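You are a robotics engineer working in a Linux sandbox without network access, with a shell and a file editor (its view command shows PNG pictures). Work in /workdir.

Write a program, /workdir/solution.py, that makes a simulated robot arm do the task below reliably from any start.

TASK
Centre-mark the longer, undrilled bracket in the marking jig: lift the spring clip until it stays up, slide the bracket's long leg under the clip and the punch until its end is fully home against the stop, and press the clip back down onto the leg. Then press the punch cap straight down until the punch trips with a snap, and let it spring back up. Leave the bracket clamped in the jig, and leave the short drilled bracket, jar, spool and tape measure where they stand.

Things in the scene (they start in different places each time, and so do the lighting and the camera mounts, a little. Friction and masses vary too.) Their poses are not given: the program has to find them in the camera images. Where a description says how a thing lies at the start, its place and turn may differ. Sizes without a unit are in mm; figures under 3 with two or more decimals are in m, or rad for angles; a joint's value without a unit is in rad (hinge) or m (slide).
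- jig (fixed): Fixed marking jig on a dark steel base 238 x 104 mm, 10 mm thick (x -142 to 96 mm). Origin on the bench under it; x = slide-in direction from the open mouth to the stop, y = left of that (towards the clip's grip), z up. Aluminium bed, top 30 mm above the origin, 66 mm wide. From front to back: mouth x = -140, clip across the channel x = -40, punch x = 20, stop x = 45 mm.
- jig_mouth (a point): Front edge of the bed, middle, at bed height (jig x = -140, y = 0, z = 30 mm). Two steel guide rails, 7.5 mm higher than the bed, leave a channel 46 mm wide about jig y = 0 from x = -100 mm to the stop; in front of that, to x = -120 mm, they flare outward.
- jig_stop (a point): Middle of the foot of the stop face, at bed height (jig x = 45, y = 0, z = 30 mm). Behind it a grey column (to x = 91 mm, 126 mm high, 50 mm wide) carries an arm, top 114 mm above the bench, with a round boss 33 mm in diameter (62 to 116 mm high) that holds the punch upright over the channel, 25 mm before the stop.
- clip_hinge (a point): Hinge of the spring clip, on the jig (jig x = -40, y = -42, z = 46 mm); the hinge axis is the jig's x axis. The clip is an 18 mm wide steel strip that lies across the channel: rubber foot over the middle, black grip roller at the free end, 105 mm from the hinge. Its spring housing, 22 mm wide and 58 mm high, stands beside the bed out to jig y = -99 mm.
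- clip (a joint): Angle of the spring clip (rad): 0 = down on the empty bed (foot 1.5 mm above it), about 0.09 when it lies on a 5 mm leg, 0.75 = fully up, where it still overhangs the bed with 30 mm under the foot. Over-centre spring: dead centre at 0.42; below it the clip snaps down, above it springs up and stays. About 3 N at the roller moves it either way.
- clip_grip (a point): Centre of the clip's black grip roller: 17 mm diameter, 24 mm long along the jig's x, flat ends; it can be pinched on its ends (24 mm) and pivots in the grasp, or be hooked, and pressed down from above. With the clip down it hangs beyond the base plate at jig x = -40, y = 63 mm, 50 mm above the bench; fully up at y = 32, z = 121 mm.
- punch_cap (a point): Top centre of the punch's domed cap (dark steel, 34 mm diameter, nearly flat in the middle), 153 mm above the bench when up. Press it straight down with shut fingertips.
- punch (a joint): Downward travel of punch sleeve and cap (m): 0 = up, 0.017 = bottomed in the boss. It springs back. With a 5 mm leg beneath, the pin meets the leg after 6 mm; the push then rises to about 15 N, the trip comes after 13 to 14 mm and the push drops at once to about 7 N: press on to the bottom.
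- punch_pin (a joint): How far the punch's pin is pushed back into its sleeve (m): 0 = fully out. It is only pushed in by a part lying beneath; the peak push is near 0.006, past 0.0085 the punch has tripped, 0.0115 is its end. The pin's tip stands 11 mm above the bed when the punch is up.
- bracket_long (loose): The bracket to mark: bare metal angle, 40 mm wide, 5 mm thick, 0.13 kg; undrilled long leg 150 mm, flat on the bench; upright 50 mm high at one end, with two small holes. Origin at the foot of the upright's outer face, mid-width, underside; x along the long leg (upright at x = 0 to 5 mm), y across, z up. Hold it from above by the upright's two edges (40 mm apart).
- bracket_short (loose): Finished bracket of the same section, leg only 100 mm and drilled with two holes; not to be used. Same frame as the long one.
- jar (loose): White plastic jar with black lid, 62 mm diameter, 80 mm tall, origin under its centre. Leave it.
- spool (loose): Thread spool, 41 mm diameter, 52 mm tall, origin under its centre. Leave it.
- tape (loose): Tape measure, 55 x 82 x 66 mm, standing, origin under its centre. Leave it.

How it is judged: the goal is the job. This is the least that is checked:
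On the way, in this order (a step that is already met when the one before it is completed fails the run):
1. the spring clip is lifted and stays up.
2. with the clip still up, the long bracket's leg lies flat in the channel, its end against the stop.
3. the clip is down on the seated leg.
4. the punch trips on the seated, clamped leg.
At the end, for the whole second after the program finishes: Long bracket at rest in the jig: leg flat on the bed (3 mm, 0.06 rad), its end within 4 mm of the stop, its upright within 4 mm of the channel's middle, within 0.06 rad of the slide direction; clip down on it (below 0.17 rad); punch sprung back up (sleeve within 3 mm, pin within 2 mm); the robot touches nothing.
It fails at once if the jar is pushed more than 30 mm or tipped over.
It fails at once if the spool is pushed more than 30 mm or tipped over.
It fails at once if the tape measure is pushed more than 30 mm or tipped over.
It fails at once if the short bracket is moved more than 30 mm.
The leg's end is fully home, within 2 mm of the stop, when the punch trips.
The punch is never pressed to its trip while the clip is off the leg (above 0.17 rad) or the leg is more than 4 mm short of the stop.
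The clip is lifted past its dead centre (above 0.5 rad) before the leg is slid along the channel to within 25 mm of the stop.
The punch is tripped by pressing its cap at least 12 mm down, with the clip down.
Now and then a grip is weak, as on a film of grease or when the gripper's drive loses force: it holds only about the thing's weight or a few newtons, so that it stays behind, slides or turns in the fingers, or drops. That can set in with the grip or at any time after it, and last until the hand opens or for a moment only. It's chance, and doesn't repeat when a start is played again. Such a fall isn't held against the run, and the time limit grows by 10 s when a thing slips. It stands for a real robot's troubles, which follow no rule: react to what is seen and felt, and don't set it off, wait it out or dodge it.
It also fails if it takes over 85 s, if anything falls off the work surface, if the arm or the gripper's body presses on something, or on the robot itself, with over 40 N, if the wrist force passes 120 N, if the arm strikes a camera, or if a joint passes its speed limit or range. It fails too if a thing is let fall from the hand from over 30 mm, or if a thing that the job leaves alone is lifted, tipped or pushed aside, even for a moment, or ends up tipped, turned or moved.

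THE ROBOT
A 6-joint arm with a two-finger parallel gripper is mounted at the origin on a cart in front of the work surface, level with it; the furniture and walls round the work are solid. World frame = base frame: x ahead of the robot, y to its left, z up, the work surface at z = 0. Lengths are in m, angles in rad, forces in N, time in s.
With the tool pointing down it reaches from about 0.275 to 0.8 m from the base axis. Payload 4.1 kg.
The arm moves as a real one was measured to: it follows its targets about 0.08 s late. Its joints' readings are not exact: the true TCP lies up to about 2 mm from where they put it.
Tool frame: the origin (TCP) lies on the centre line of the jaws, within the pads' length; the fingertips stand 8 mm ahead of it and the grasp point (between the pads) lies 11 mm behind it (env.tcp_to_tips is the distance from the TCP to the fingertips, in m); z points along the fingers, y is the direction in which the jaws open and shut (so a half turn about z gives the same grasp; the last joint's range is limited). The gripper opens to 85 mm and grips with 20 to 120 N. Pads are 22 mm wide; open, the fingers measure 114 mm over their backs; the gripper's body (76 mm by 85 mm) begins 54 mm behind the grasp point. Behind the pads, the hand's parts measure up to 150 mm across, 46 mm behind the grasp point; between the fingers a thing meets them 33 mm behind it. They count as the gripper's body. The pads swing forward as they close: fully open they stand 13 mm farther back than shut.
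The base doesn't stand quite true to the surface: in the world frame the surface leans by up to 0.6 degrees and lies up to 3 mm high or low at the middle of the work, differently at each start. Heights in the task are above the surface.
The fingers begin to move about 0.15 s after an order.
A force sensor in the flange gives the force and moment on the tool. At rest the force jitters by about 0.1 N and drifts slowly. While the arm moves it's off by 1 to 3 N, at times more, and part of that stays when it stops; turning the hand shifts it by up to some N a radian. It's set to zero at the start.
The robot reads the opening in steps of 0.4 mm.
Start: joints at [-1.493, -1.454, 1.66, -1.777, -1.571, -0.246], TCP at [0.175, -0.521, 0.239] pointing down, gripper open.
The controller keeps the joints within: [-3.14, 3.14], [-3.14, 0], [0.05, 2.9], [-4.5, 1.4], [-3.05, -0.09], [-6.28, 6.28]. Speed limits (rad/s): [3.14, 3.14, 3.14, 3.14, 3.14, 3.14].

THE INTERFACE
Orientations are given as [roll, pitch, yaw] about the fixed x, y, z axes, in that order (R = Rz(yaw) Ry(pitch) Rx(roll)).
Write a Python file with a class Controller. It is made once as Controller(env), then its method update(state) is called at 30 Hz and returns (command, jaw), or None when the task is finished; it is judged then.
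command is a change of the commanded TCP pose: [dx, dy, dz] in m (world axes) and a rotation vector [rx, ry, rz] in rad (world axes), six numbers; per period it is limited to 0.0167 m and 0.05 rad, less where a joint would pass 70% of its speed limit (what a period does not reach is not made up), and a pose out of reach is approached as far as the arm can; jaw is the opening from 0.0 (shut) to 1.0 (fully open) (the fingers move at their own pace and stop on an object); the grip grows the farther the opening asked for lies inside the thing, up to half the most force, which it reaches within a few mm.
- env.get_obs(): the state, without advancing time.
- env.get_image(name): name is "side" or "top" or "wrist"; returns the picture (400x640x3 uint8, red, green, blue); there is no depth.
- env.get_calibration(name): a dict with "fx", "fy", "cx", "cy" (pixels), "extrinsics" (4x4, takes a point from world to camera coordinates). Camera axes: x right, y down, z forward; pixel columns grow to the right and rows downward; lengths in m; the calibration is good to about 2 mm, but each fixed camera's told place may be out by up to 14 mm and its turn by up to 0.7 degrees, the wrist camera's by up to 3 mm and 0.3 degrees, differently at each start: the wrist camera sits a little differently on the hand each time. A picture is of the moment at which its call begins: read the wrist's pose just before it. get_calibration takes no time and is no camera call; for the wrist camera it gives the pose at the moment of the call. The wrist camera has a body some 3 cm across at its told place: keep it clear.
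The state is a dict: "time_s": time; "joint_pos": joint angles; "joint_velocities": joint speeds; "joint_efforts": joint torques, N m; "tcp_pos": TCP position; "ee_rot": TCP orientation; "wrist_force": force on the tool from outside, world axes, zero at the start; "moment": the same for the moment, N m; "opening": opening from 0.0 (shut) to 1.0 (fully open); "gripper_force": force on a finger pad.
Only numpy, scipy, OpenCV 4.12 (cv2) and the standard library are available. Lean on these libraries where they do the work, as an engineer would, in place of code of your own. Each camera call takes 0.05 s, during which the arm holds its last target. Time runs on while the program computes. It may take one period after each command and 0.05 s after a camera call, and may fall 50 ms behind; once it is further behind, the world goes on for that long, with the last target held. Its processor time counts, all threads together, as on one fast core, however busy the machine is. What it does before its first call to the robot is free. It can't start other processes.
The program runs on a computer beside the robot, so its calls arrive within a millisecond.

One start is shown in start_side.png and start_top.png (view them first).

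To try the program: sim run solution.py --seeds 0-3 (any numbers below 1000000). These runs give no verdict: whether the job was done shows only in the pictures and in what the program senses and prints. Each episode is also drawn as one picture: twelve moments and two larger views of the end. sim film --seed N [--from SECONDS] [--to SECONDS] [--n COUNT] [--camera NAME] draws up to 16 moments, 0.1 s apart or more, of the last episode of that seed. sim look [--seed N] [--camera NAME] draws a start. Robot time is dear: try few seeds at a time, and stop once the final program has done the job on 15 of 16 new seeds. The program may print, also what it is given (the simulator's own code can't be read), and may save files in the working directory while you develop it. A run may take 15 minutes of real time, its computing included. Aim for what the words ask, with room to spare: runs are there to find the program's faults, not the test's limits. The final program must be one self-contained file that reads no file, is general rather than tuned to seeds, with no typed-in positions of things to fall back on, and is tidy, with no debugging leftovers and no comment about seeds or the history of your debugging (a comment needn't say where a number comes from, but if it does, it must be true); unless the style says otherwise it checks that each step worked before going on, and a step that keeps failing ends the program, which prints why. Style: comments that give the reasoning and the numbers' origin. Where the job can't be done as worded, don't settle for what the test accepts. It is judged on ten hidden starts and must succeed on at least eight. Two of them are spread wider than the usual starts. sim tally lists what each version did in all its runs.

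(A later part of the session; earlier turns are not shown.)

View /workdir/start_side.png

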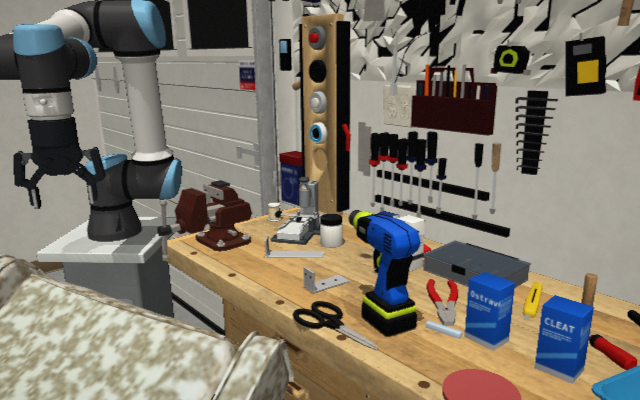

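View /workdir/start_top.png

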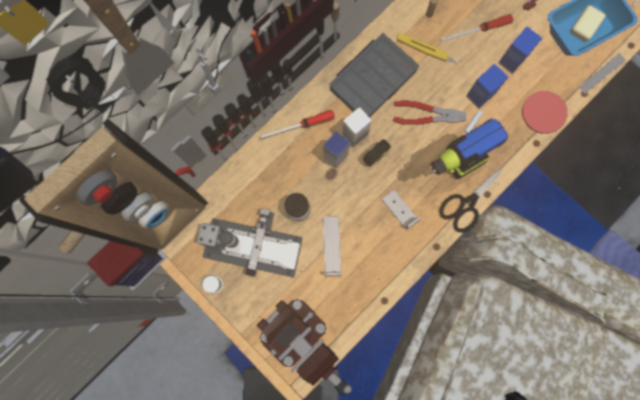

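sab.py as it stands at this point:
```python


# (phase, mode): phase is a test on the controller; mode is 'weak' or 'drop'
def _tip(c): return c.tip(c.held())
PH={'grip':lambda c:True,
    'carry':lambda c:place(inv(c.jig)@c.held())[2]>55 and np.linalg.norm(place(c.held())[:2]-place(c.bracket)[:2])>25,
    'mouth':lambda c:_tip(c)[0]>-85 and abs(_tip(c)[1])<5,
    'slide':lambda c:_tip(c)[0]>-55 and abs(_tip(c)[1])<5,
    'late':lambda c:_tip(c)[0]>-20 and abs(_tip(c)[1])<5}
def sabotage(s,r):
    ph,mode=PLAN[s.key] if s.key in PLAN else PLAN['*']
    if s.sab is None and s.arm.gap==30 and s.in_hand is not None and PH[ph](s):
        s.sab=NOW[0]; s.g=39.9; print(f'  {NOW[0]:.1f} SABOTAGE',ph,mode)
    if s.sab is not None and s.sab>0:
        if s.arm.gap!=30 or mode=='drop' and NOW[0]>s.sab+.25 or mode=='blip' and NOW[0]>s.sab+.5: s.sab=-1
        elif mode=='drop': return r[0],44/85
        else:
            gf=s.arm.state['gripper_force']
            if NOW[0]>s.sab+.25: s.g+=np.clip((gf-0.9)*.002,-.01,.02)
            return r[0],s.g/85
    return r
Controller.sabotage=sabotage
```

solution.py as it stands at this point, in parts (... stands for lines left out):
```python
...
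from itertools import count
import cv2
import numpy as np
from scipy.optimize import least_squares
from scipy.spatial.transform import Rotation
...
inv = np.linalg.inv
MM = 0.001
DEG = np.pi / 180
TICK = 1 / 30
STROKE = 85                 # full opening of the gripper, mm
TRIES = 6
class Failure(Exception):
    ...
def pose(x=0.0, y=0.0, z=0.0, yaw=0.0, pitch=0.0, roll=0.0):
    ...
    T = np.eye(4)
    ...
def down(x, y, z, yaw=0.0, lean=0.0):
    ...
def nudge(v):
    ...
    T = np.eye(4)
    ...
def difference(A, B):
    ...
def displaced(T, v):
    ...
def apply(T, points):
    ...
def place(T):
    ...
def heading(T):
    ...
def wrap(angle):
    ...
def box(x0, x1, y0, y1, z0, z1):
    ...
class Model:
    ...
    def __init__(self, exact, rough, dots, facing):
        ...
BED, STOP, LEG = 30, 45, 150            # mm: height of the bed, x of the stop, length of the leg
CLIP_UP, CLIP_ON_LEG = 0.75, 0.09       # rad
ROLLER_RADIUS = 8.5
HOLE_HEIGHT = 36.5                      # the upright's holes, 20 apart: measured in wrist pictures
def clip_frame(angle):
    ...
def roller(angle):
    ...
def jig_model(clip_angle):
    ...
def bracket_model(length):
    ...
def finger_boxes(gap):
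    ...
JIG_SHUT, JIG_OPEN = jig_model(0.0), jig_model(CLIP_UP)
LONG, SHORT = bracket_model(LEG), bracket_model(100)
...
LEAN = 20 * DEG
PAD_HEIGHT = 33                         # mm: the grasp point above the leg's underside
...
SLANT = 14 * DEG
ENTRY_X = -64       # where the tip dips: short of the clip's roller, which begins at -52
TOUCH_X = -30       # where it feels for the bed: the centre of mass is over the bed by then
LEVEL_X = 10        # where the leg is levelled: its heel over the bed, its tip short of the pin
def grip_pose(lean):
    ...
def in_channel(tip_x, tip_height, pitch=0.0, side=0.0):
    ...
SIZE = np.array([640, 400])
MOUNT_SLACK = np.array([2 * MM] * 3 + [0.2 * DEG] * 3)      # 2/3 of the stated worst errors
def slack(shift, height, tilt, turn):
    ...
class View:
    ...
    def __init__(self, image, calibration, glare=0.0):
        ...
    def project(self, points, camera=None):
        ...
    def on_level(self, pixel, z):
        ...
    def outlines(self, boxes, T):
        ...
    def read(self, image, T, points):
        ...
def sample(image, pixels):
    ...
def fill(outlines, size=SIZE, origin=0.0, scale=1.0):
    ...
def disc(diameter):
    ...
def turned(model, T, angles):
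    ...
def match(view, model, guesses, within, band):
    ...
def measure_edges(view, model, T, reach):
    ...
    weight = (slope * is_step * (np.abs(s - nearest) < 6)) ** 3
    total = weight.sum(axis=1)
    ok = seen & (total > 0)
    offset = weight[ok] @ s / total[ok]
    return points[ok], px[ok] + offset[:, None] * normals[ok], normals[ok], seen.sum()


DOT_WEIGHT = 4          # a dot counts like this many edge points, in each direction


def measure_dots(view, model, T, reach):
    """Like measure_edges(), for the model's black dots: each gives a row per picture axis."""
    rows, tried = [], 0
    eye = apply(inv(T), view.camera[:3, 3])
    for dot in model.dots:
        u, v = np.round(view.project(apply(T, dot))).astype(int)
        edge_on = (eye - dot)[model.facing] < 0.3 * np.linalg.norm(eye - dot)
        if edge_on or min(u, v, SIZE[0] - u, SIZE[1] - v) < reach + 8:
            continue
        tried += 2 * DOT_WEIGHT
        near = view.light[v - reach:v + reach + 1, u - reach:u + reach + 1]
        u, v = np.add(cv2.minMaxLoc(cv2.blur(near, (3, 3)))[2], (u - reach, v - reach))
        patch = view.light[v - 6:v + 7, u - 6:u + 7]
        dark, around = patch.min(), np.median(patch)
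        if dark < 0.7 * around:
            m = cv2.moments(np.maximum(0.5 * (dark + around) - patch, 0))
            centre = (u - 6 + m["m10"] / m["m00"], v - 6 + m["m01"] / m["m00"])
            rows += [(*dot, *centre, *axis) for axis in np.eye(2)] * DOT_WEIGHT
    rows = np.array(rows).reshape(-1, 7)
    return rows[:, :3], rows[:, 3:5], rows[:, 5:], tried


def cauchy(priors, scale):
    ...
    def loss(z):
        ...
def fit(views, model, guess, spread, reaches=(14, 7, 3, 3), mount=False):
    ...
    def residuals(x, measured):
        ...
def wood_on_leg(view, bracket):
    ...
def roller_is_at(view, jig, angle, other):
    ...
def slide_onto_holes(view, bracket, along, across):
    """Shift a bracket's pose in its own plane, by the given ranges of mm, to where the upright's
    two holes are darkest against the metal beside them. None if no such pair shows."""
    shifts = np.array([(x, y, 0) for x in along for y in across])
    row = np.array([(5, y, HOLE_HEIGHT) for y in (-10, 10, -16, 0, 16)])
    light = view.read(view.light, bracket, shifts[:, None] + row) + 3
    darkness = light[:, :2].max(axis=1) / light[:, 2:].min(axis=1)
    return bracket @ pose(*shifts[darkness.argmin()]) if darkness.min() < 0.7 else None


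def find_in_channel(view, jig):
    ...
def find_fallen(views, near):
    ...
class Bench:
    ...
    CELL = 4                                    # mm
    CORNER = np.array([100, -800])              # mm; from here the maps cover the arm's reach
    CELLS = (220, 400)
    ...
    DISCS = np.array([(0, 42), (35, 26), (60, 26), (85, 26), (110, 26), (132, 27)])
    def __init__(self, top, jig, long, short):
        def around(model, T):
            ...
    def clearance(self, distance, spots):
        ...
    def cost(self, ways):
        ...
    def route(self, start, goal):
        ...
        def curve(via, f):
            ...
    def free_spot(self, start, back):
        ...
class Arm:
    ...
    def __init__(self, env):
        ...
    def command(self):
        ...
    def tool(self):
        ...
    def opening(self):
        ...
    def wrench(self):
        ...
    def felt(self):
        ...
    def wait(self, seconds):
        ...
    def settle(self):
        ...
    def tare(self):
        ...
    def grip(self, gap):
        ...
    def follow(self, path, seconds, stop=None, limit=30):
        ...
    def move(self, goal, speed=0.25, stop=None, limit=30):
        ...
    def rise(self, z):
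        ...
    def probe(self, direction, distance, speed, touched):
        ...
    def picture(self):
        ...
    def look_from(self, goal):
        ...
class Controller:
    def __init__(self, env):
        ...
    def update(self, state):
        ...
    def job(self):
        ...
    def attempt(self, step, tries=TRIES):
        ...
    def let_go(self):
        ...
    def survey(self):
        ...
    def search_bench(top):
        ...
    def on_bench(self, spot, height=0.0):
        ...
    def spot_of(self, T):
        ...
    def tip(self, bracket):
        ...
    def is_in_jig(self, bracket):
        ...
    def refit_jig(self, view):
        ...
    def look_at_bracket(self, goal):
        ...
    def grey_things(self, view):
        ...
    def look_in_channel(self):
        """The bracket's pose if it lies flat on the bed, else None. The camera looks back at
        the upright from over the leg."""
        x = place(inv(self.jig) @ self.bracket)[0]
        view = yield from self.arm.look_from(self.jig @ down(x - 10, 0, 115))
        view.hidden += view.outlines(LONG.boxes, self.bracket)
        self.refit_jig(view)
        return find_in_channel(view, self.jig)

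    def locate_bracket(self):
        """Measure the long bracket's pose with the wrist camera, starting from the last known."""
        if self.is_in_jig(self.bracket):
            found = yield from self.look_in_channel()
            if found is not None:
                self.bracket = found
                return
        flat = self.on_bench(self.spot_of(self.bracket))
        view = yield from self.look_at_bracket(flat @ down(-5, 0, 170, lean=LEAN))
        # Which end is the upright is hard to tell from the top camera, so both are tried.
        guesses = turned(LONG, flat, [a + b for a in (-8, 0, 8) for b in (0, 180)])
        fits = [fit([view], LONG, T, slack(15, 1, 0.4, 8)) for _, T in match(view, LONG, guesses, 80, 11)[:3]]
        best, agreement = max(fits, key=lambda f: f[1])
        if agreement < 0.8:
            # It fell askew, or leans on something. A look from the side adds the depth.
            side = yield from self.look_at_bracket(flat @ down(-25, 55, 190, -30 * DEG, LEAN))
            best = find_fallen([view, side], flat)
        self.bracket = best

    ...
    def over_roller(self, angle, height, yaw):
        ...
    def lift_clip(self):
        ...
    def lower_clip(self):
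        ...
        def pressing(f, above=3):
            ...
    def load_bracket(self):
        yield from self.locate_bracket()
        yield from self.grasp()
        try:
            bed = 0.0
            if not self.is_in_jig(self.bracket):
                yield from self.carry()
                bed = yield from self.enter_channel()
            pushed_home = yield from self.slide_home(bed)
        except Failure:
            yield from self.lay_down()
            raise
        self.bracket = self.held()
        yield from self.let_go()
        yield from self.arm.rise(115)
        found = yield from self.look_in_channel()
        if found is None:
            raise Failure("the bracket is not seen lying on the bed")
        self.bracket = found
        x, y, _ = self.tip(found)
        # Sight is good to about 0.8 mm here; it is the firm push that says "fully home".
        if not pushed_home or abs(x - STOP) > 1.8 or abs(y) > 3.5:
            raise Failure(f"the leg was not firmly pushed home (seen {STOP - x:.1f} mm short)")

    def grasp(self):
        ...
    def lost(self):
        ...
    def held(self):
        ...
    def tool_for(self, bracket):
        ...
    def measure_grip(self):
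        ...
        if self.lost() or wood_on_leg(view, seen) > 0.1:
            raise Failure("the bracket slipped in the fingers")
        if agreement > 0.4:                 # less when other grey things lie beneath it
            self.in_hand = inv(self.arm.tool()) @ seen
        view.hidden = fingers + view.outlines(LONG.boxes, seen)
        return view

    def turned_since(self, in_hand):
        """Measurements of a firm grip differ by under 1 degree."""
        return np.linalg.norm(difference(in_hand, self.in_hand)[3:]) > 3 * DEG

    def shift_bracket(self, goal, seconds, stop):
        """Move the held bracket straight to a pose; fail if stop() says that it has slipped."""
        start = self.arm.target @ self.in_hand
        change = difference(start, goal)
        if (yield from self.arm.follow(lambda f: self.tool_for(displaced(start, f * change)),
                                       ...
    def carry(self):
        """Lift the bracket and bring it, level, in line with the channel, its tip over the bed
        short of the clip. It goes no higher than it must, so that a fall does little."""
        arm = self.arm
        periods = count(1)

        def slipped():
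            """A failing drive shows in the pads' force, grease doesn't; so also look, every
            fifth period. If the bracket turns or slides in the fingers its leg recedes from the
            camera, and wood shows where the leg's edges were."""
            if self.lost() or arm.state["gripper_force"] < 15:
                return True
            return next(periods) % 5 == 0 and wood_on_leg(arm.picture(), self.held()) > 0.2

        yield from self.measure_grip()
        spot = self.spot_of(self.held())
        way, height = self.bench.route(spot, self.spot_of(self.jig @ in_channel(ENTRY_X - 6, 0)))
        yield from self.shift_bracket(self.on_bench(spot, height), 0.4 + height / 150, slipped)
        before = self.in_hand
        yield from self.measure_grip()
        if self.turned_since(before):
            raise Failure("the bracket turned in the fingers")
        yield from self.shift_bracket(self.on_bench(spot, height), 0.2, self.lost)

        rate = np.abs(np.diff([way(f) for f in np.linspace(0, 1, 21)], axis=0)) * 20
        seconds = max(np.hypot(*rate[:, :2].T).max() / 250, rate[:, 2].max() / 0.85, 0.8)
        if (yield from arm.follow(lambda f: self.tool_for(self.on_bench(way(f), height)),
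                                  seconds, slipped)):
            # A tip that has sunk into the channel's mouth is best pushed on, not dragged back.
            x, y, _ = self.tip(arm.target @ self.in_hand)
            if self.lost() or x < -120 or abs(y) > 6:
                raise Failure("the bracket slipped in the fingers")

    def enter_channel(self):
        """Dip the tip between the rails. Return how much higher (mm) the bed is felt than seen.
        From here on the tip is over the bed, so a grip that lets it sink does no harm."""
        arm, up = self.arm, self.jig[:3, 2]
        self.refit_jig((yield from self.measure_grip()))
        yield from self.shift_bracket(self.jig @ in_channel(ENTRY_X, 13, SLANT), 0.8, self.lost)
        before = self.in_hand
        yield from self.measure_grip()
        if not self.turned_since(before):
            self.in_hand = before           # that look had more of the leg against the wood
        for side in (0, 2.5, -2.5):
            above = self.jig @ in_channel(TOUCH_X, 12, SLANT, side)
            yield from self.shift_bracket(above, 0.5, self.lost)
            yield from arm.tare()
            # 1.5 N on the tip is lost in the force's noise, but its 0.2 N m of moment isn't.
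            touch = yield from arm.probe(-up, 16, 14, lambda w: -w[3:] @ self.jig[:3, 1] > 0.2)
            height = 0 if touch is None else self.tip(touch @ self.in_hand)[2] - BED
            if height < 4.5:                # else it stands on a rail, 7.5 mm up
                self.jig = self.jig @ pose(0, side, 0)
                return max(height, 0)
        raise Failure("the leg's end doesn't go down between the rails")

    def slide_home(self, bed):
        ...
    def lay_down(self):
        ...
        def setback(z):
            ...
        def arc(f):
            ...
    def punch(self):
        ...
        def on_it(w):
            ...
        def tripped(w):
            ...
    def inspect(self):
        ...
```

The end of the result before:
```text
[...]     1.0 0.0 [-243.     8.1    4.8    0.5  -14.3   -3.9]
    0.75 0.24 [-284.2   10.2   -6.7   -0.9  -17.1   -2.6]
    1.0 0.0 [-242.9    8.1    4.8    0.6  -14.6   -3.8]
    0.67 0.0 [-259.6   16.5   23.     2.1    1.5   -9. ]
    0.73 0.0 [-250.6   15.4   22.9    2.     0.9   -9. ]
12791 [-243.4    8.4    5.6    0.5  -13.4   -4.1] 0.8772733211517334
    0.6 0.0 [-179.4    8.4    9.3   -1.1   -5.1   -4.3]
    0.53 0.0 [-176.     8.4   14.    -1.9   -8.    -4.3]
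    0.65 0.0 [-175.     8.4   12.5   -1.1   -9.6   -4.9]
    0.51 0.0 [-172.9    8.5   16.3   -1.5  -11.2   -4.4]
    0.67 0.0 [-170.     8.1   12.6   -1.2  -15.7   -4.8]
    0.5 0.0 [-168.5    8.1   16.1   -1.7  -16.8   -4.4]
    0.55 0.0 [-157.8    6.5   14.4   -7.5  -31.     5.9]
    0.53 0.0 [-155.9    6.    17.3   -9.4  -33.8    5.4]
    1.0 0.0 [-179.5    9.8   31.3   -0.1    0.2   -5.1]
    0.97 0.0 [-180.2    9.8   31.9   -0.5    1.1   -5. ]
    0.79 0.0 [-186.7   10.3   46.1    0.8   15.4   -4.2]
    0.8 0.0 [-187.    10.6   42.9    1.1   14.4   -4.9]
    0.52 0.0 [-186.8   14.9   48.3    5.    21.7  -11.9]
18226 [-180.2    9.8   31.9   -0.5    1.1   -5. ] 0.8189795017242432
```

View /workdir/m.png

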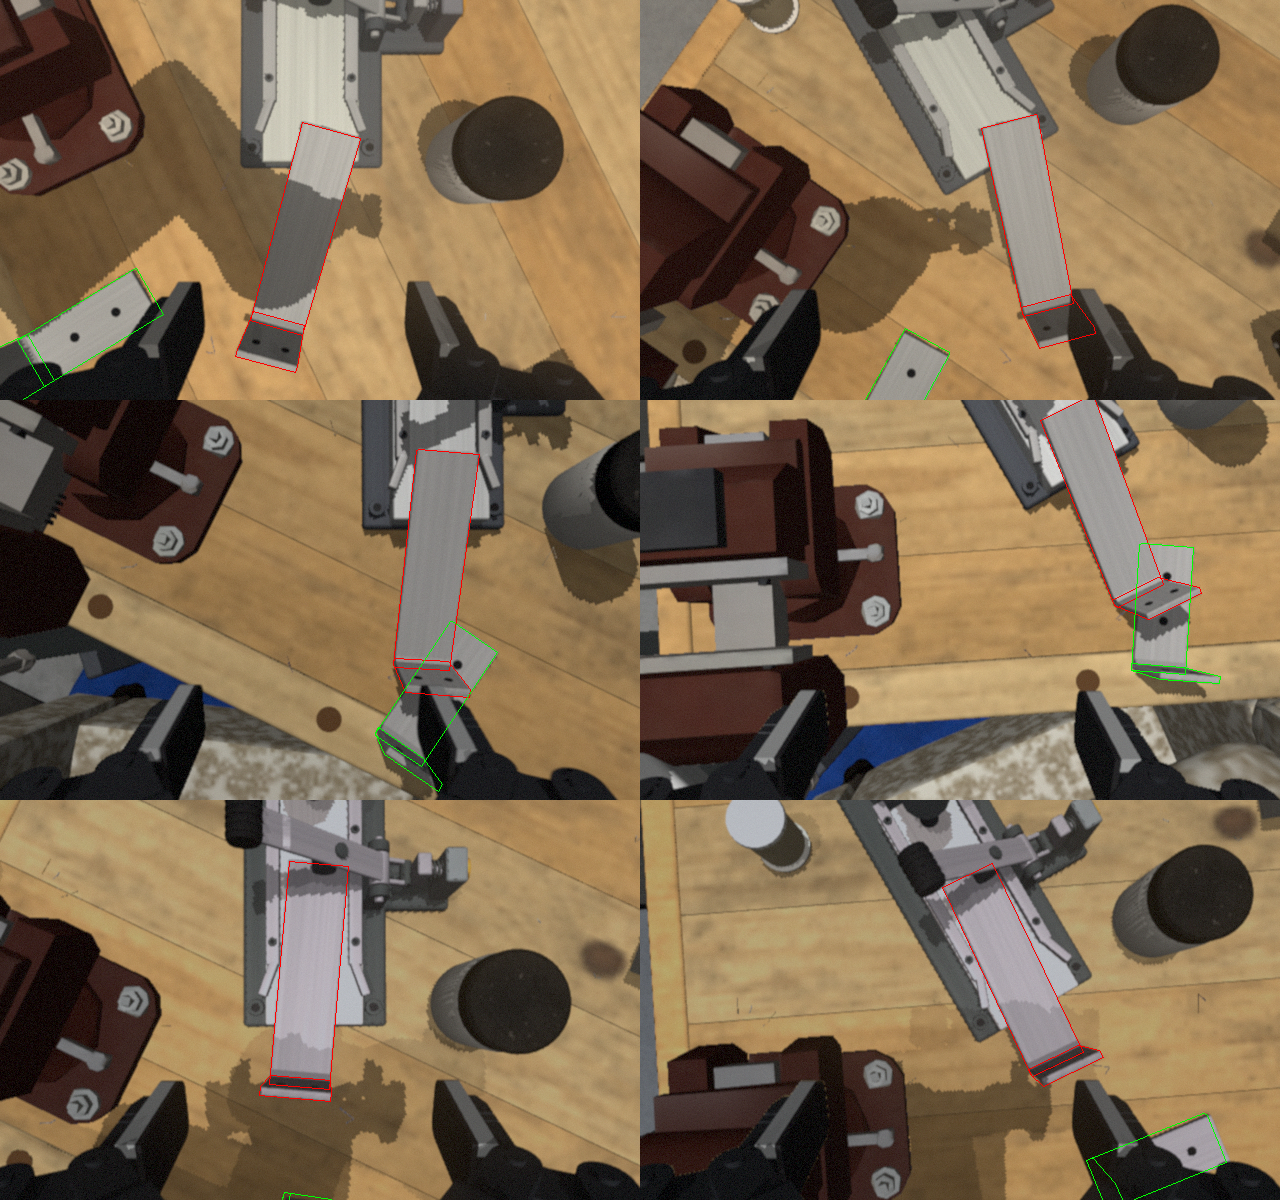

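```bash
cd /workdir; python3 - <<'E'
s=open('solution.py').read()
def rep(a,b):
    global s
    assert s.count(a)==1,(s.count(a),a); s=s.replace(a,b)
rep('''    def turned_since(self, in_hand):
        """Measurements of a firm grip differ by under 1 degree."""
        return np.linalg.norm(difference(in_hand, self.in_hand)[3:]) > 3 * DEG
''','''    def moved_since(self, in_hand):
        """Measurements of a firm grip differ by up to about 2 mm and 1 degree."""
        change = difference(in_hand, self.in_hand)
        return np.linalg.norm(change[:3]) > 5 * MM or np.linalg.norm(change[3:]) > 3 * DEG

    def check_grip(self):
        """Over the jig little of the leg shows against wood, so there the earlier, better
        measurement is kept unless the bracket has plainly moved. Return the picture."""
        before = self.in_hand
        view = yield from self.measure_grip()
        if not self.moved_since(before):
            self.in_hand = before
        return view
''')
rep('''        if self.turned_since(before):
            raise Failure("the bracket turned in the fingers")''','''        if self.moved_since(before):
            raise Failure("the bracket moved in the fingers")''')
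rep("self.refit_jig((yield from self.measure_grip()))","self.refit_jig((yield from self.check_grip()))")
rep('''        before = self.in_hand
        yield from self.measure_grip()
        if not self.turned_since(before):
            self.in_hand = before           # that look had more of the leg against the wood
''','''        yield from self.check_grip()
''')
rep("        if agreement < 0.8:\n","        if agreement < 0.9:\n")
open('solution.py','w').write(s)
s=open('sab.py').read()
s=s.replace("gf-0.9","gf-1.6").replace("            if NOW[0]>s.sab+.25: s.g+=","            s.z=getattr(s,'z',0)+1 if gf<.02 else 0\n            if s.z>5: s.sab=-1\n            if NOW[0]>s.sab+.25: s.g+=")
s=s.replace("    if s.sab is None and s.arm.gap==30","    if s.key=='12791' and s.arm.gap==18 and NOW[0]<9 and place(inv(s.jig)@s.arm.tool())[2]>55: return r[0],30/85\n    if s.sab is None and s.arm.gap==30")
open('sab.py','w').write(s)
E
python3 - <<'E'
import pickle,glob
from solution import *
for f in glob.glob('d/r_*.pkl'):
    r=pickle.load(open(f,'rb')); P=[p for p in r['pics'] if len(p['draw'])>=2 and p['t']>20 and len(p['draw'])<5]
    if not P: continue
    p=P[-1]; v=View(p['im'],p['cal']); v.camera=v.told@r['mount']
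    sh=np.array([(x,y,0) for x in range(-100,6) for y in range(-5,6)]); row=np.array([(5,y,36.5) for y in (-10,10,-16,0,16)])
    l=v.read(v.light,r['jig']@in_channel(45,0),sh[:,None]+row)+3; d=l[:,:2].max(1)/l[:,2:].min(1)
    print(f,round(p['t'],1),d.min().round(2),l[d.argmin()].round(),sh[d.argmin()],'next',d[abs(sh[:,0]-sh[d.argmin(),0])>5].min().round(2))
E
cat solution.py dbg.py sab.py > dev.py; echo "PLAN={'12791':('mouth','drop'),'53351':('late','drop'),'*':('carry','weak')}" >> dev.py; sim run dev.py --seeds 2,7,14
```

```text
d/r_18226.pkl 36.9 0.56 [34. 35. 66. 65. 63.] [-1  0  0] next 0.97
d/r_12791.pkl 21.8 0.76 [17. 17. 23. 23. 24.] [-81   5   0] next 0.88
d/r_18247.pkl 35.3 0.6 [47. 42. 85. 83. 78.] [-1 -1  0] next 0.96
d/r_53351.pkl 37.9 0.29 [17. 16. 65. 66. 61.] [0 0 0] next 0.97
d/r_34016.pkl 38.5 0.38 [33. 33. 87. 88. 87.] [-1  0  0] next 0.96
d/r_23236.pkl 29.6 0.34 [21. 22. 65. 67. 68.] [ 0 -1  0] next 0.93
seed 2: ran (55.61 s, 1.09 s of it while the program computed)
  peaks (forces smoothed over 0.04 s; joint_speed as a share of its limit): {'wrist_N': 18.64, 'joint_speed': 0.42}
  printed:
      roller [67, 21]
    10.2 s, lift_clip: the clip did not stay up.
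      roller [17, 131]
      route h 60 clear tall 10.0 any [  4.  13.  18.  22.  13.   7.   0. -15. -26. -37. -42. -37.]
      23.9 SABOTAGE mouth drop
      24.2 fit long 1v ag=0.56 [ 509.11 -254.81   56.39    0.17    0.68   70.25] d [ 1.58  3.31 -1.16 -0.04  1.08 -0.44]
    24.6 s, load_bracket: the bracket slipped in the fingers.
      fallen [-243.38   10.61   11.65   -0.14  -11.93   -4.67]
      route h 60 clear tall 55.0 any [-42. -42. -38. -42. -38. -38. -42. -38. -38. -37. -38. -37.]
      35.2 probe None
      40.1 probe [45.19 -0.93 32.13]
      40.4 probe [44.81 -1.68 31.81]
      channel [-105.12   -2.2    30.     -0.     -0.     -0.01]
      46.7 probe [-40.    62.19  76.34]
      49.3 probe [ 20.01  -0.02 162.21]
      50.9 probe [ 20.06  -0.21 148.61]
      51.8 probe [ 20.06  -0.29 145.01]
      53.0 probe [ 20.02  -0.02 162.41]
      roller [26, 155]
    Done: the bracket is marked and left clamped in the jig.
      key 12791 mount [-0.83 -1.66 -0.61  0.18 -0.06 -0.01]
seed 7: ran (45.56 s, 0.39 s of it while the program computed)
  peaks (forces smoothed over 0.04 s; joint_speed as a share of its limit): {'wrist_N': 16.9, 'joint_speed': 0.41}
  printed:
      roller [24, 90]
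      route h 60 clear tall 20.0 any [  6.   2.   2.   2. -11. -26. -26. -26. -27. -27. -27. -42.]
      20.5 probe [-29.98   0.    29.67]
      21.4 SABOTAGE late drop
    22.0 s, load_bracket: the bracket slipped in the fingers.
      channel [-153.25   -3.07   30.     -0.     -0.      0.04]
      29.7 probe [44.53 -0.01 31.32]
      30.0 probe [44.13 -0.12 29.93]
      channel [-105.59   -0.23   30.      0.      0.      0.06]
      36.6 probe [-40.01  62.19  75.35]
      39.3 probe [ 20.     0.   161.51]
      40.9 probe [ 19.98  -0.18 147.34]
      41.7 probe [ 19.96  -0.25 144.16]
      43.0 probe [ 20.01  -0.01 161.41]
      roller [12, 87]
    Done: the bracket is marked and left clamped in the jig.
      key 53351 mount [ 0.74 -0.47 -0.17  0.14 -0.03 -0.02]
seed 14: ran (48.85 s, 0.45 s of it while the program computed)
  peaks (forces smoothed over 0.04 s; joint_speed as a share of its limit): {'wrist_N': 19.48, 'joint_speed': 0.42}
  printed:
      roller [20, 163]
      route h 94 clear tall -26.0 any [ 35.  32.  22.  11.   0.  -4.  -8.  -1.  15.  -8. -27. -27.]
      17.2 SABOTAGE carry weak
    17.9 s, load_bracket: the bracket slipped in the fingers.
      route h 94 clear tall -26.0 any [ 40.  32.  27.  16.   7.   4.   4.  12.  19.  -8. -27. -27.]
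      25.8 fit long 1v ag=0.89 [ 595.27 -108.57   94.45   -0.31    0.67  105.23] d [-0.35 -0.08 -0.52 -0.01  0.16  0.06]
      26.8 fit long 1v ag=0.87 [593.54 -98.1   79.91  -0.3   14.5  105.12] d [-0.09 -0.01 -0.25  0.    0.03  0.03]
      28.6 probe [-30.    -0.04  29.72]
      32.9 probe [44.8  -0.02 31.38]
      33.3 probe [44.34 -0.19 29.91]
      channel [-105.65   -0.73   30.     -0.      0.     -0.  ]
      39.9 probe [-40.   62.2  75.3]
      42.6 probe [ 19.99  -0.02 160.9 ]
      44.2 probe [ 19.98  -0.15 147.07]
      45.0 probe [ 20.    -0.21 143.66]
      46.3 probe [ 19.99  -0.02 161.1 ]
      roller [35, 87]
    Done: the bracket is marked and left clamped in the jig.
      key 10316 mount [-0.36 -0.91 -0.38  0.09 -0.03 -0.01]
seed 2 drawn, picture: /workdir/pics/film_20_2.png
seed 7 drawn, picture: /workdir/pics/film_20_7.png
seed 14 drawn, picture: /workdir/pics/film_20_14.png
3 run
```

```bash
cd /workdir; python3 - <<'E'
s=open('solution.py').read()
def rep(a,b):
    global s
    assert s.count(a)==1,(s.count(a),a); s=s.replace(a,b)
rep("if darkness.min() < 0.7 else None","if darkness.min() < DOT_CONTRAST else None")
rep("if dark < 0.7 * around:","if dark < DOT_CONTRAST * around:")
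rep("in each direction\n","in each direction\nDOT_CONTRAST = 0.8      # holes measure 0.3 to 0.6 of their surroundings, plain metal about 0.95\n")
rep("down(x - 10, 0, 115)","down(x, 0, 110)")
rep("self.arm.rise(115)","self.arm.rise(110)")
open('solution.py','w').write(s)
E
python3 -c "
import cv2,numpy as np
cv2.imwrite('m3.png',np.vstack([cv2.imread(f'd/e_{k}.png') for k in ('12791','53351','10316')]))"; sed -n '395,900p' solution.py; awk 'length>100{print FILENAME": "FNR": "length}' solution.py
```

View /workdir/m3.png

```text
    two holes are darkest against the metal beside them. None if no such pair shows."""
    shifts = np.array([(x, y, 0) for x in along for y in across])
    row = np.array([(5, y, HOLE_HEIGHT) for y in (-10, 10, -16, 0, 16)])
    light = view.read(view.light, bracket, shifts[:, None] + row) + 3
    darkness = light[:, :2].max(axis=1) / light[:, 2:].min(axis=1)
    return bracket @ pose(*shifts[darkness.argmin()]) if darkness.min() < DOT_CONTRAST else None


def find_in_channel(view, jig):
    """The pose of the bracket lying flat on the bed, or None. Grey on grey it has no silhouette,
    so it is found by its holes."""
    guess = slide_onto_holes(view, jig @ in_channel(STOP, 0), range(-100, 6), range(-5, 6))
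    if guess is None:
        return None
    # The holes' spacing gives their distance, roughly: enough to see a heel that is propped up.
    free, _ = fit([view], LONG, guess, slack(15, 15, 0.1, 0.5), reaches=(5, 3))
    if abs(place(inv(jig) @ free)[2] - BED) > 12:
        return None
    return fit([view], LONG, guess, slack(3, 0.2, 0.1, 0.5), reaches=(3, 3))[0]


def find_fallen(views, near):
    """The pose of a bracket that has fallen close to the level pose `near`."""
    # The ways it can lie, as the heel's height and the pitch: flat on the bench, at any turn;
    # tip up on the jig's edge or the short bracket; flat on the bed; heel propped up.
    rests = [(0, 0, 180)] + [(2, pitch, 32) for pitch in (-5, -12, -19, -26)]
    rests += [(BED + 1, -1, 32), (52, 9, 32), (52, 20, 32)]
    fits = []
    for z, pitch, turn in rests:
        guesses = [T @ pose(z=z, pitch=pitch * DEG)
                   for T in turned(LONG, near, range(-turn, turn + 1, 8))]
        for view in views:
            T = match(view, LONG, guesses, 160, 11)[0][1]
            T, _ = fit(views, LONG, T, slack(15, 2, 2, 8), (20, 10))
            # With both its ends over grey things, only the holes place it along its length.
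            slid = slide_onto_holes(view, T, range(-60, 61), range(-3, 4))
            T, agreement = fit(views, LONG, T if slid is None else slid, slack(5, 3, 4, 3), (7, 3, 3))
            fits.append((agreement - sum(wood_on_leg(v, T) for v in views), T))
    agreement, best = max(fits, key=lambda f: f[0])
    if agreement < 0.6:
        raise Failure("the long bracket is not seen lying on its leg")
    return best


# ---------------------------------------------------------------- what stands in the way

class Bench:
    """Maps, made from the top picture, of the distance to things that a carried bracket must
    not hit, and had better not be over if it slips."""

    CELL = 4                                    # mm
    CORNER = np.array([100, -800])              # mm; from here the maps cover the arm's reach
    CELLS = (220, 400)
    # Bracket and fingers seen from above, as discs along the leg: x and radius, mm.
    DISCS = np.array([(0, 42), (35, 26), (60, 26), (85, 26), (110, 26), (132, 27)])

    def __init__(self, top, jig, long, short):
        def around(model, T):
            return cv2.dilate(fill(top.outlines(model.boxes, T)), disc(7)) > 0

        # Whatever isn't wood, or is dark red like the vice. Opening drops flat, thin tools.
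        things = (top.wood < 0.8) | (top.light < 0.66 * top.red)
        things &= ~around(LONG, long) & ~around(JIG_SHUT, jig)
        things = cv2.morphologyEx(things.astype(np.uint8), cv2.MORPH_OPEN, disc(7))
        # All of it that stands on the bench (the hull of the largest patch of wood) is taken to
        # be as tall as the jar, except the short bracket.
        wood = cv2.morphologyEx(1 - things, cv2.MORPH_OPEN, disc(7))
        patches, _ = cv2.findContours(wood, cv2.RETR_EXTERNAL, cv2.CHAIN_APPROX_SIMPLE)
        tall = things & fill([cv2.convexHull(max(patches, key=cv2.contourArea))[:, 0]])
        if short is not None:
            tall &= ~around(SHORT, short)
        tall = cv2.morphologyEx(tall, cv2.MORPH_OPEN, disc(7))

        cells = np.moveaxis(np.indices(self.CELLS), 0, -1) * self.CELL + self.CORNER
        cells = np.dstack([cells, np.full(self.CELLS, 30)])     # half way up a typical thing
        x, y, _ = np.moveaxis(apply(inv(jig), cells * MM) / MM, -1, 0)
        base = (np.abs(x + 23) < 119) & (np.abs(y) < 52)
        works = (np.abs(x - 21) < 75) & (np.abs(y + 15) < 87)   # clip, punch and column
        things, tall = (top.read(m, np.eye(4), cells) > 0 for m in (things, tall))
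        self.any, self.tall, self.works = (
            cv2.distanceTransform(np.uint8(~m), cv2.DIST_L2, 3) * self.CELL
            for m in (things | base | works, tall, works))

    def clearance(self, distance, spots):
        """Gap (mm) between a map's things and the bracket at `spots` (..., [x, y, yaw])."""
        along = np.stack([np.cos(spots[..., 2:]), np.sin(spots[..., 2:])], axis=-1)
        centres = spots[..., None, :2] + self.DISCS[:, :1] * along
        i = np.clip(np.round((centres - self.CORNER) / self.CELL).astype(int), 0,
                    np.subtract(self.CELLS, 1))
        return np.min(distance[i[..., 0], i[..., 1]] - self.DISCS[:, 1], axis=-1)

    def cost(self, ways):
        """Length of each way (ways, steps, [x, y, yaw]), counted many times where it is close
        to things or over them."""
        steps = np.linalg.norm(np.diff(ways, axis=1) * [1, 1, 80], axis=2)
        price = 1.0
        for distance, margin, factor in ((self.any, 15, 4), (self.tall, 25, 10), (self.works, 5, 200)):
            price = price + factor * np.clip(1 - self.clearance(distance, ways) / margin, 0, 2)
        return np.sum(steps * price[:, 1:], axis=1)

    def route(self, start, goal):
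        """Cheapest quadratic Bezier way between two spots: a function of 0..1, and the height
        (mm) to carry at: 10 over the short bracket's 50, or 14 over the jar's 80 if need be."""
        def curve(via, f):
            return (1 - f) ** 2 * start + 2 * f * (1 - f) * via + f ** 2 * goal

        offsets = range(-160, 161, 40)
        vias = (start + goal) / 2 + np.array([(x, y, turn * (goal[2] - start[2])) for x in offsets
                                              for y in offsets for turn in (-0.5, 0, 0.5)])
        ways = curve(vias[:, None], np.linspace(0, 1, 25)[:, None])
        best = np.argmin(self.cost(ways))
        height = 60 if self.clearance(self.tall, ways[best]).min() > 8 else 94
        return (lambda f: curve(vias[best], f)), height

    def free_spot(self, start, back):
        """The spot most cheaply reached from `start` where the bracket can be laid down,
        `back` mm behind where it is carried to."""
        offsets = range(-160, 161, 10)
        ends = start + np.array([(x, y, 0) for x in offsets for y in offsets])
        spots = ends - back * np.array([np.cos(start[2]), np.sin(start[2]), 0])
        gap = np.minimum(self.clearance(self.any, ends), self.clearance(self.any, spots))
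        ways = start + (ends - start)[:, None] * np.linspace(0, 1, 10)[:, None]
        return spots[np.argmin(self.cost(ways) + 100 * np.maximum(8 - gap, 0))]


# ---------------------------------------------------------------- moving and feeling

class Arm:
    """Motions as generators that yield once per control period, having set `target` and `gap`."""

    def __init__(self, env):
        self.env = env
        self.state = env.get_obs()
        self.target = self.sent = self.tool()
        self.gap = STROKE
        self.mount = np.eye(4)          # correction to the wrist camera's told pose
        self.zero = self.wrench()

    def command(self):
        change, self.sent = difference(self.sent, self.target), self.target
        return change, self.gap / STROKE

    def tool(self):
        roll, pitch, yaw = self.state["ee_rot"]
        return pose(*np.asarray(self.state["tcp_pos"]) / MM, yaw, pitch, roll)

    def opening(self):
        return self.state["opening"] * STROKE

    def wrench(self):
        return np.concatenate([self.state["wrist_force"], self.state["moment"]])

    def felt(self):
        return self.wrench() - self.zero

    def wait(self, seconds):
        for _ in range(round(seconds / TICK)):
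            yield

    def settle(self):
        """Wait for the arm to catch up. If it rests elsewhere, commands were cut short by its
        limits, and the record of what was sent is set right."""
        for _ in range(15):
            yield
            error = np.abs(difference(self.tool(), self.target))
            if error[:3].max() < 0.2 * MM and error[3:].max() < 0.001:
                return
        if error[:3].max() > 4 * MM or error[3:].max() > 0.02:
            self.target = self.sent = self.tool()

    def tare(self):
        """The sensor's zero wanders by several N as the hand moves, so take it anew at rest."""
        yield from self.settle()
        readings = []
        for _ in range(4):
            yield
            readings.append(self.wrench())
        self.zero = np.mean(readings, axis=0)

    def grip(self, gap):
        """Move the fingers (0.15 s delay, about 150 mm/s) and wait until they are there."""
        self.gap = gap
        yield from self.wait(0.3 + abs(self.opening() - gap) / 140)

    def follow(self, path, seconds, stop=None, limit=30):
        """Follow path(0..1) with a smooth start and end. Return True as soon as stop() says so.
        A change of force by `limit` N (turning the hand alone makes up to 12) is a collision."""
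        before = self.wrench()[:3]
        steps = int(seconds / TICK) + 1
        for k in range(1, steps + 1):
            self.target = path(0.5 - 0.5 * np.cos(np.pi * k / steps))
            yield
            if np.linalg.norm(self.wrench()[:3] - before) > limit:
                self.target = self.tool()
                raise Failure("the hand ran into something")
            if stop and stop():
                return True
        return False

    def move(self, goal, speed=0.25, stop=None, limit=30):
        """Go straight to a pose. The peak speeds are 1.57 times the mean, so 0.25 m/s and
        0.85 rad/s stay within the 0.5 m/s and 1.5 rad/s that a command may ask for."""
        start = self.target
        change = difference(start, goal)
        length, turn = np.linalg.norm(change[:3]), np.linalg.norm(change[3:])
        seconds = max(length / speed, turn / 0.85, 2.2 * np.sqrt(length), 0.2)  # at most 1 m/s2
        return (yield from self.follow(lambda f: displaced(start, f * change), seconds, stop, limit))

    def rise(self, z):
        """Go straight up to a height (mm), if lower."""
        if place(self.target)[2] < z:
            yield from self.move(pose(z=z - place(self.target)[2]) @ self.target)

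    def probe(self, direction, distance, speed, touched):
        """Creep up to `distance` mm at `speed` mm/s until touched(felt wrench) holds twice in a
        row. Return the tool's pose at the first of the two, or None."""
        start, first = self.target, None
        steps = int(distance / speed / TICK) + 1
        for k in range(1, steps + 5):       # four more periods for the arm to catch up
            if first is None:
                self.target = pose(*direction * distance * min(k / steps, 1)) @ start
            yield
            if not touched(self.felt()):
                first = None
            elif first is None:
                first = self.tool()
            else:
                self.target = self.tool()
                return first
        return None

    def picture(self):
        calibration = self.env.get_calibration("wrist")
        self.state = self.env.get_obs()
        view = View(self.env.get_image("wrist"), calibration)
        view.camera = view.told @ self.mount
        view.hidden = view.outlines(finger_boxes(self.opening()), self.tool())
        return view

    def look_from(self, goal):
        yield from self.move(goal)
        yield from self.settle()
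        return self.picture()


# ---------------------------------------------------------------- the job

class Controller:
    def __init__(self, env):
        self.env = env
        self.arm = Arm(env)
        self.jig = None                 # pose of the jig
        self.short = None               # rough pose of the short bracket
        self.bracket = None             # last known pose of the long bracket
        self.as_gripped = None          # the bracket in the tool's frame as it was gripped,
        self.in_hand = None             # and as it was last measured
        self.bench = None
        self.steps = self.job()

    def update(self, state):
        self.arm.state = state
        try:
            next(self.steps)
        except StopIteration:
            return None
        except Failure as failure:
            print(f"Giving up: {failure}.")
            return None
        return self.arm.command()

    def job(self):
        yield from self.survey()
        yield from self.attempt(self.lift_clip)
        yield from self.attempt(self.load_bracket)
        yield from self.attempt(self.lower_clip)
        yield from self.attempt(self.punch, tries=1)    # a second stroke would mark it twice
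        yield from self.inspect()
        print("Done: the bracket is marked and left clamped in the jig.")

    def attempt(self, step, tries=TRIES):
        """Run a step until it works. After a failure the hand lets go and backs off upward."""
        for _ in range(tries):
            try:
                return (yield from step())
            except Failure as failure:
                print(f"{self.arm.state['time_s']:.1f} s, {step.__name__}: {failure}.")
                yield from self.arm.wait(0.2)
                yield from self.let_go()
                yield from self.arm.rise(170)
        raise Failure(f"{step.__name__} failed {tries} time(s)")

    def let_go(self):
        """Open by 16 mm about whatever is between the fingers."""
        if 10 < self.arm.gap < self.arm.opening() + 2 < 50:
            yield from self.arm.grip(self.arm.opening() + 16)

    # ------------------------------------------------------------ finding things

    def survey(self):
        arm = self.arm
        # Glare in the top camera can spread enough of the bench's colour over a black thing to
        # make it pass for wood. Taking off a share of the surroundings undoes that.
        top = View(self.env.get_image("top"), self.env.get_calibration("top"), glare=0.25)
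        rough_jig, long, short = self.search_bench(top)

        # The top camera may be 30 mm out. A wrist picture with the camera over the mouth comes
        # first, then one with the hand a quarter turn on: the camera's mounting error turns with
        # the hand and the jig doesn't, which tells the two apart. At 200 mm the fingers are
        # well above the punch (153).
        first = yield from arm.look_from(rough_jig @ down(-45, 0, 200, 180 * DEG))
        jig = match(first, JIG_SHUT, turned(JIG_SHUT, rough_jig, (-4, 0, 4)), 80, 11)[0][1]
        jig, _ = fit([first], JIG_SHUT, jig, slack(20, 3, 0.5, 5))
        second = yield from arm.look_from(jig @ down(-40, 0, 200, -90 * DEG))
        self.jig, agreement = fit([first, second], JIG_SHUT, jig, slack(5, 5, 0.5, 2), mount=True)
        if agreement < 0.6:
            raise Failure("the wrist camera doesn't see the jig where the top camera did")
        arm.mount = inv(second.told) @ second.camera

        # The jig, now known well, shows how far out the top camera is.
        bias = pose(*(place(self.jig) - place(rough_jig)))
        top.camera = bias @ top.camera
        # It can't tell the bracket's ends apart; the first look is taken from the nearer one.
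        self.bracket = min(turned(LONG, bias @ long, (0, 180)), key=lambda T: np.hypot(*T[:2, 3]))
        self.short = None if short is None else bias @ short
        self.bench = Bench(top, self.jig, self.bracket, self.short)

    @staticmethod
    def search_bench(top):
        """Rough poses of jig, long and short bracket (None if not seen), at any turn and
        anywhere within reach in front of the robot."""
        angles = np.linspace(-80, 80, 17) * DEG
        reach = 0.9 * np.column_stack([np.cos(angles), np.sin(angles), 0 * angles])
        top.wood[fill([top.project(reach)]) == 0] = 0.5
        poses = []
        for model in (JIG_SHUT, LONG, SHORT):
            guesses = turned(model, pose(*top.on_level(top.c, 0) / MM), range(0, 360, 6))
            score, T = match(top, model, guesses, SIZE[0], 7)[0]
            # The right thing scores 0.7 to 0.9 in this blurred picture.
            poses.append(fit([top], model, T, slack(10, 0.1, 0.1, 5), reaches=(8, 8))[0]
                         if score > 0.55 else None)
            top.hidden += top.outlines(model.boxes, T)
        if poses[0] is None or poses[1] is None:
            raise Failure("the top camera doesn't show both the jig and the long bracket")
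        return poses

    def on_bench(self, spot, height=0.0):
        """Level pose `height` mm over the bench, whose plane is the jig's, at [x, y, yaw]."""
        x, y, _ = apply(inv(self.jig), np.array([spot[0], spot[1], 0]) * MM) / MM
        return self.jig @ pose(x, y, height, spot[2] - heading(self.jig))

    def spot_of(self, T):
        """[x, y, yaw] of a pose, the yaw within a half turn of the jig's."""
        return np.array([*place(T)[:2], heading(self.jig) + wrap(heading(T) - heading(self.jig))])

    def tip(self, bracket):
        """Middle of the lower edge of the leg's end, in the jig's frame, mm."""
        return place(inv(self.jig) @ bracket @ pose(LEG))

    def is_in_jig(self, bracket):
        """Is the leg so far in that it is under the clip and can't be lifted out?"""
        x, y, z = self.tip(bracket)
        return x > -56 and abs(y) < 12 and BED - 8 < z < BED + 25

    def refit_jig(self, view):
        """The joints' errors change with the arm's posture by a mm or so. Measuring jig and
        bracket in the same picture cancels them, and the camera's too."""
        jig, agreement = fit([view], JIG_OPEN, self.jig, slack(2, 0.1, 0.02, 0.05), reaches=(7, 3))
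        if agreement > 0.5:
            self.jig = jig

    def look_at_bracket(self, goal):
        self.arm.gap = STROKE
        view = yield from self.arm.look_from(goal)
        view.hidden += self.grey_things(view)
        return view

    def grey_things(self, view):
        """Outlines of jig and short bracket, against which the long one has no silhouette."""
        short = [] if self.short is None else view.outlines(SHORT.boxes, self.short)
        return view.outlines(JIG_OPEN.boxes, self.jig) + short

    def look_in_channel(self):
        """The bracket's pose if it lies flat on the bed, else None. The camera looks back at
        the upright from over the leg."""
        x = place(inv(self.jig) @ self.bracket)[0]
        view = yield from self.arm.look_from(self.jig @ down(x, 0, 110))
        view.hidden += view.outlines(LONG.boxes, self.bracket)
        self.refit_jig(view)
        return find_in_channel(view, self.jig)

    def locate_bracket(self):
        """Measure the long bracket's pose with the wrist camera, starting from the last known."""
        if self.is_in_jig(self.bracket):
            found = yield from self.look_in_channel()
            if found is not None:
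                self.bracket = found
                return
        flat = self.on_bench(self.spot_of(self.bracket))
        view = yield from self.look_at_bracket(flat @ down(-5, 0, 170, lean=LEAN))
        # Which end is the upright is hard to tell from the top camera, so both are tried.
        guesses = turned(LONG, flat, [a + b for a in (-8, 0, 8) for b in (0, 180)])
        fits = [fit([view], LONG, T, slack(15, 1, 0.4, 8)) for _, T in match(view, LONG, guesses, 80, 11)[:3]]
        best, agreement = max(fits, key=lambda f: f[1])
        if agreement < 0.9:
            # It fell askew, or leans on something. A look from the side adds the depth.
            side = yield from self.look_at_bracket(flat @ down(-25, 55, 190, -30 * DEG, LEAN))
            best = find_fallen([view, side], flat)
        self.bracket = best

    # ------------------------------------------------------------ the clip

    def over_roller(self, angle, height, yaw):
        return self.jig @ down(*(roller(angle) + [0, 0, height]), yaw)

    def lift_clip(self):
        """Pinch the roller by its ends, 6 mm behind the TCP, and swing it along its arc."""
        arm, yaw = self.arm, -90 * DEG      # jaws along the hinge, camera over the bed
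        arm.gap = 44
        yield from arm.move(self.over_roller(0, 100, yaw))
        yield from arm.move(self.over_roller(0, -6, yaw), speed=0.12)
        yield from arm.grip(18)
        if not 20 < arm.opening() < 27:
            raise Failure("the roller is not between the fingers")
        # Far past the dead centre (0.42) but short of the end stop; the spring does the rest.
        yield from arm.follow(lambda f: self.over_roller(f * 0.70, -6, yaw), 1.4, limit=45)
        yield from arm.grip(40)
        yield from arm.rise(170)
        # From over the mouth the roller's two places lie well apart in the picture.
        view = yield from arm.look_from(self.jig @ down(-135, 20, 175, yaw))
        if not roller_is_at(view, self.jig, CLIP_UP, 0):
            raise Failure("the clip did not stay up")

    def lower_clip(self):
        """Push the roller down its arc with shut fingertips. Past the dead centre it snaps on
        ahead; the fingers follow and press on it, which also tells how high it lies."""
        arm, yaw = self.arm, 90 * DEG       # camera on the robot's side, away from the wall
        on_top = ROLLER_RADIUS + self.env.tcp_to_tips / MM
        arm.gap = 0
        yield from arm.move(self.jig @ down(-90, 20, 165, 25 * DEG))

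        def pressing(f, above=3):
            # The raised strip stands at 45 degrees, where a fingertip that grips the roller or
            # lags behind it wedges against the hinge. So the 22 mm wide tips slide outward over
            # the roller, 11 mm by the dead centre, and their friction helps it along.
            angle = CLIP_UP + f * (CLIP_ON_LEG + 0.04 - CLIP_UP)
            lead = np.interp(angle, [CLIP_ON_LEG, 0.42, CLIP_UP], [0, 5, -6])
            return self.jig @ down(*(roller(angle) + [0, lead, on_top + above]), yaw)

        yield from arm.move(pressing(0, above=20))
        yield from arm.move(pressing(0))
        yield from arm.follow(pressing, 1.6)
        yield from arm.tare()
        touch = yield from arm.probe(-self.jig[:3, 2], 13, 10, lambda w: w[2] > 3)
        yield from arm.rise(185)
        # 5 mm at the roller is 0.05 rad: that tells a leg under the foot from an empty bed.
        if touch is None or abs(place(touch)[2] - place(self.over_roller(CLIP_ON_LEG, on_top, yaw))[2]) > 5:
            raise Failure("the roller was not felt at the height it has when the clip is on the leg")

    # ------------------------------------------------------------ the bracket

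    def load_bracket(self):
        yield from self.locate_bracket()
        yield from self.grasp()
        try:
            bed = 0.0
            if not self.is_in_jig(self.bracket):
                yield from self.carry()
                bed = yield from self.enter_channel()
            pushed_home = yield from self.slide_home(bed)
        except Failure:
            yield from self.lay_down()
            raise
        self.bracket = self.held()
        yield from self.let_go()
        yield from self.arm.rise(110)
        found = yield from self.look_in_channel()
        if found is None:
            raise Failure("the bracket is not seen lying on the bed")
        self.bracket = found
        x, y, _ = self.tip(found)
        # Sight is good to about 0.8 mm here; it is the firm push that says "fully home".
        if not pushed_home or abs(x - STOP) > 1.8 or abs(y) > 3.5:
            raise Failure(f"the leg was not firmly pushed home (seen {STOP - x:.1f} mm short)")

    def grasp(self):
        arm = self.arm
        # A bracket that has come to lie tip up is taken with that much less lean.
        grip = grip_pose(LEAN - np.clip(np.arcsin(self.bracket[2, 0]), 0, LEAN))
        arm.gap = 56                        # 8 mm to spare on each side, little room taken
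        yield from arm.move(pose(z=55) @ self.bracket @ grip)
        yield from arm.move(self.bracket @ grip, speed=0.1, limit=15)
        yield from arm.grip(30)             # 10 mm inside gives the full 60 N
        self.in_hand = self.as_gripped = inv(grip)
        if self.lost():
            raise Failure("the upright is not between the fingers")

    def lost(self):
        """The 40 mm upright reads as 39 in a full grip; empty fingers close to 30."""
        return not 35 < self.arm.opening() < 46

    def held(self):
        """Where the bracket is, if it sits in the hand as last measured."""
        return self.arm.tool() @ self.in_hand

    def tool_for(self, bracket):
        return bracket @ inv(self.in_hand)
solution.py: 431: 102
solution.py: 491: 103
solution.py: 601: 101
solution.py: 796: 110
solution.py: 850: 108
solution.py: 851: 101
solution.py: 1000: 105
```

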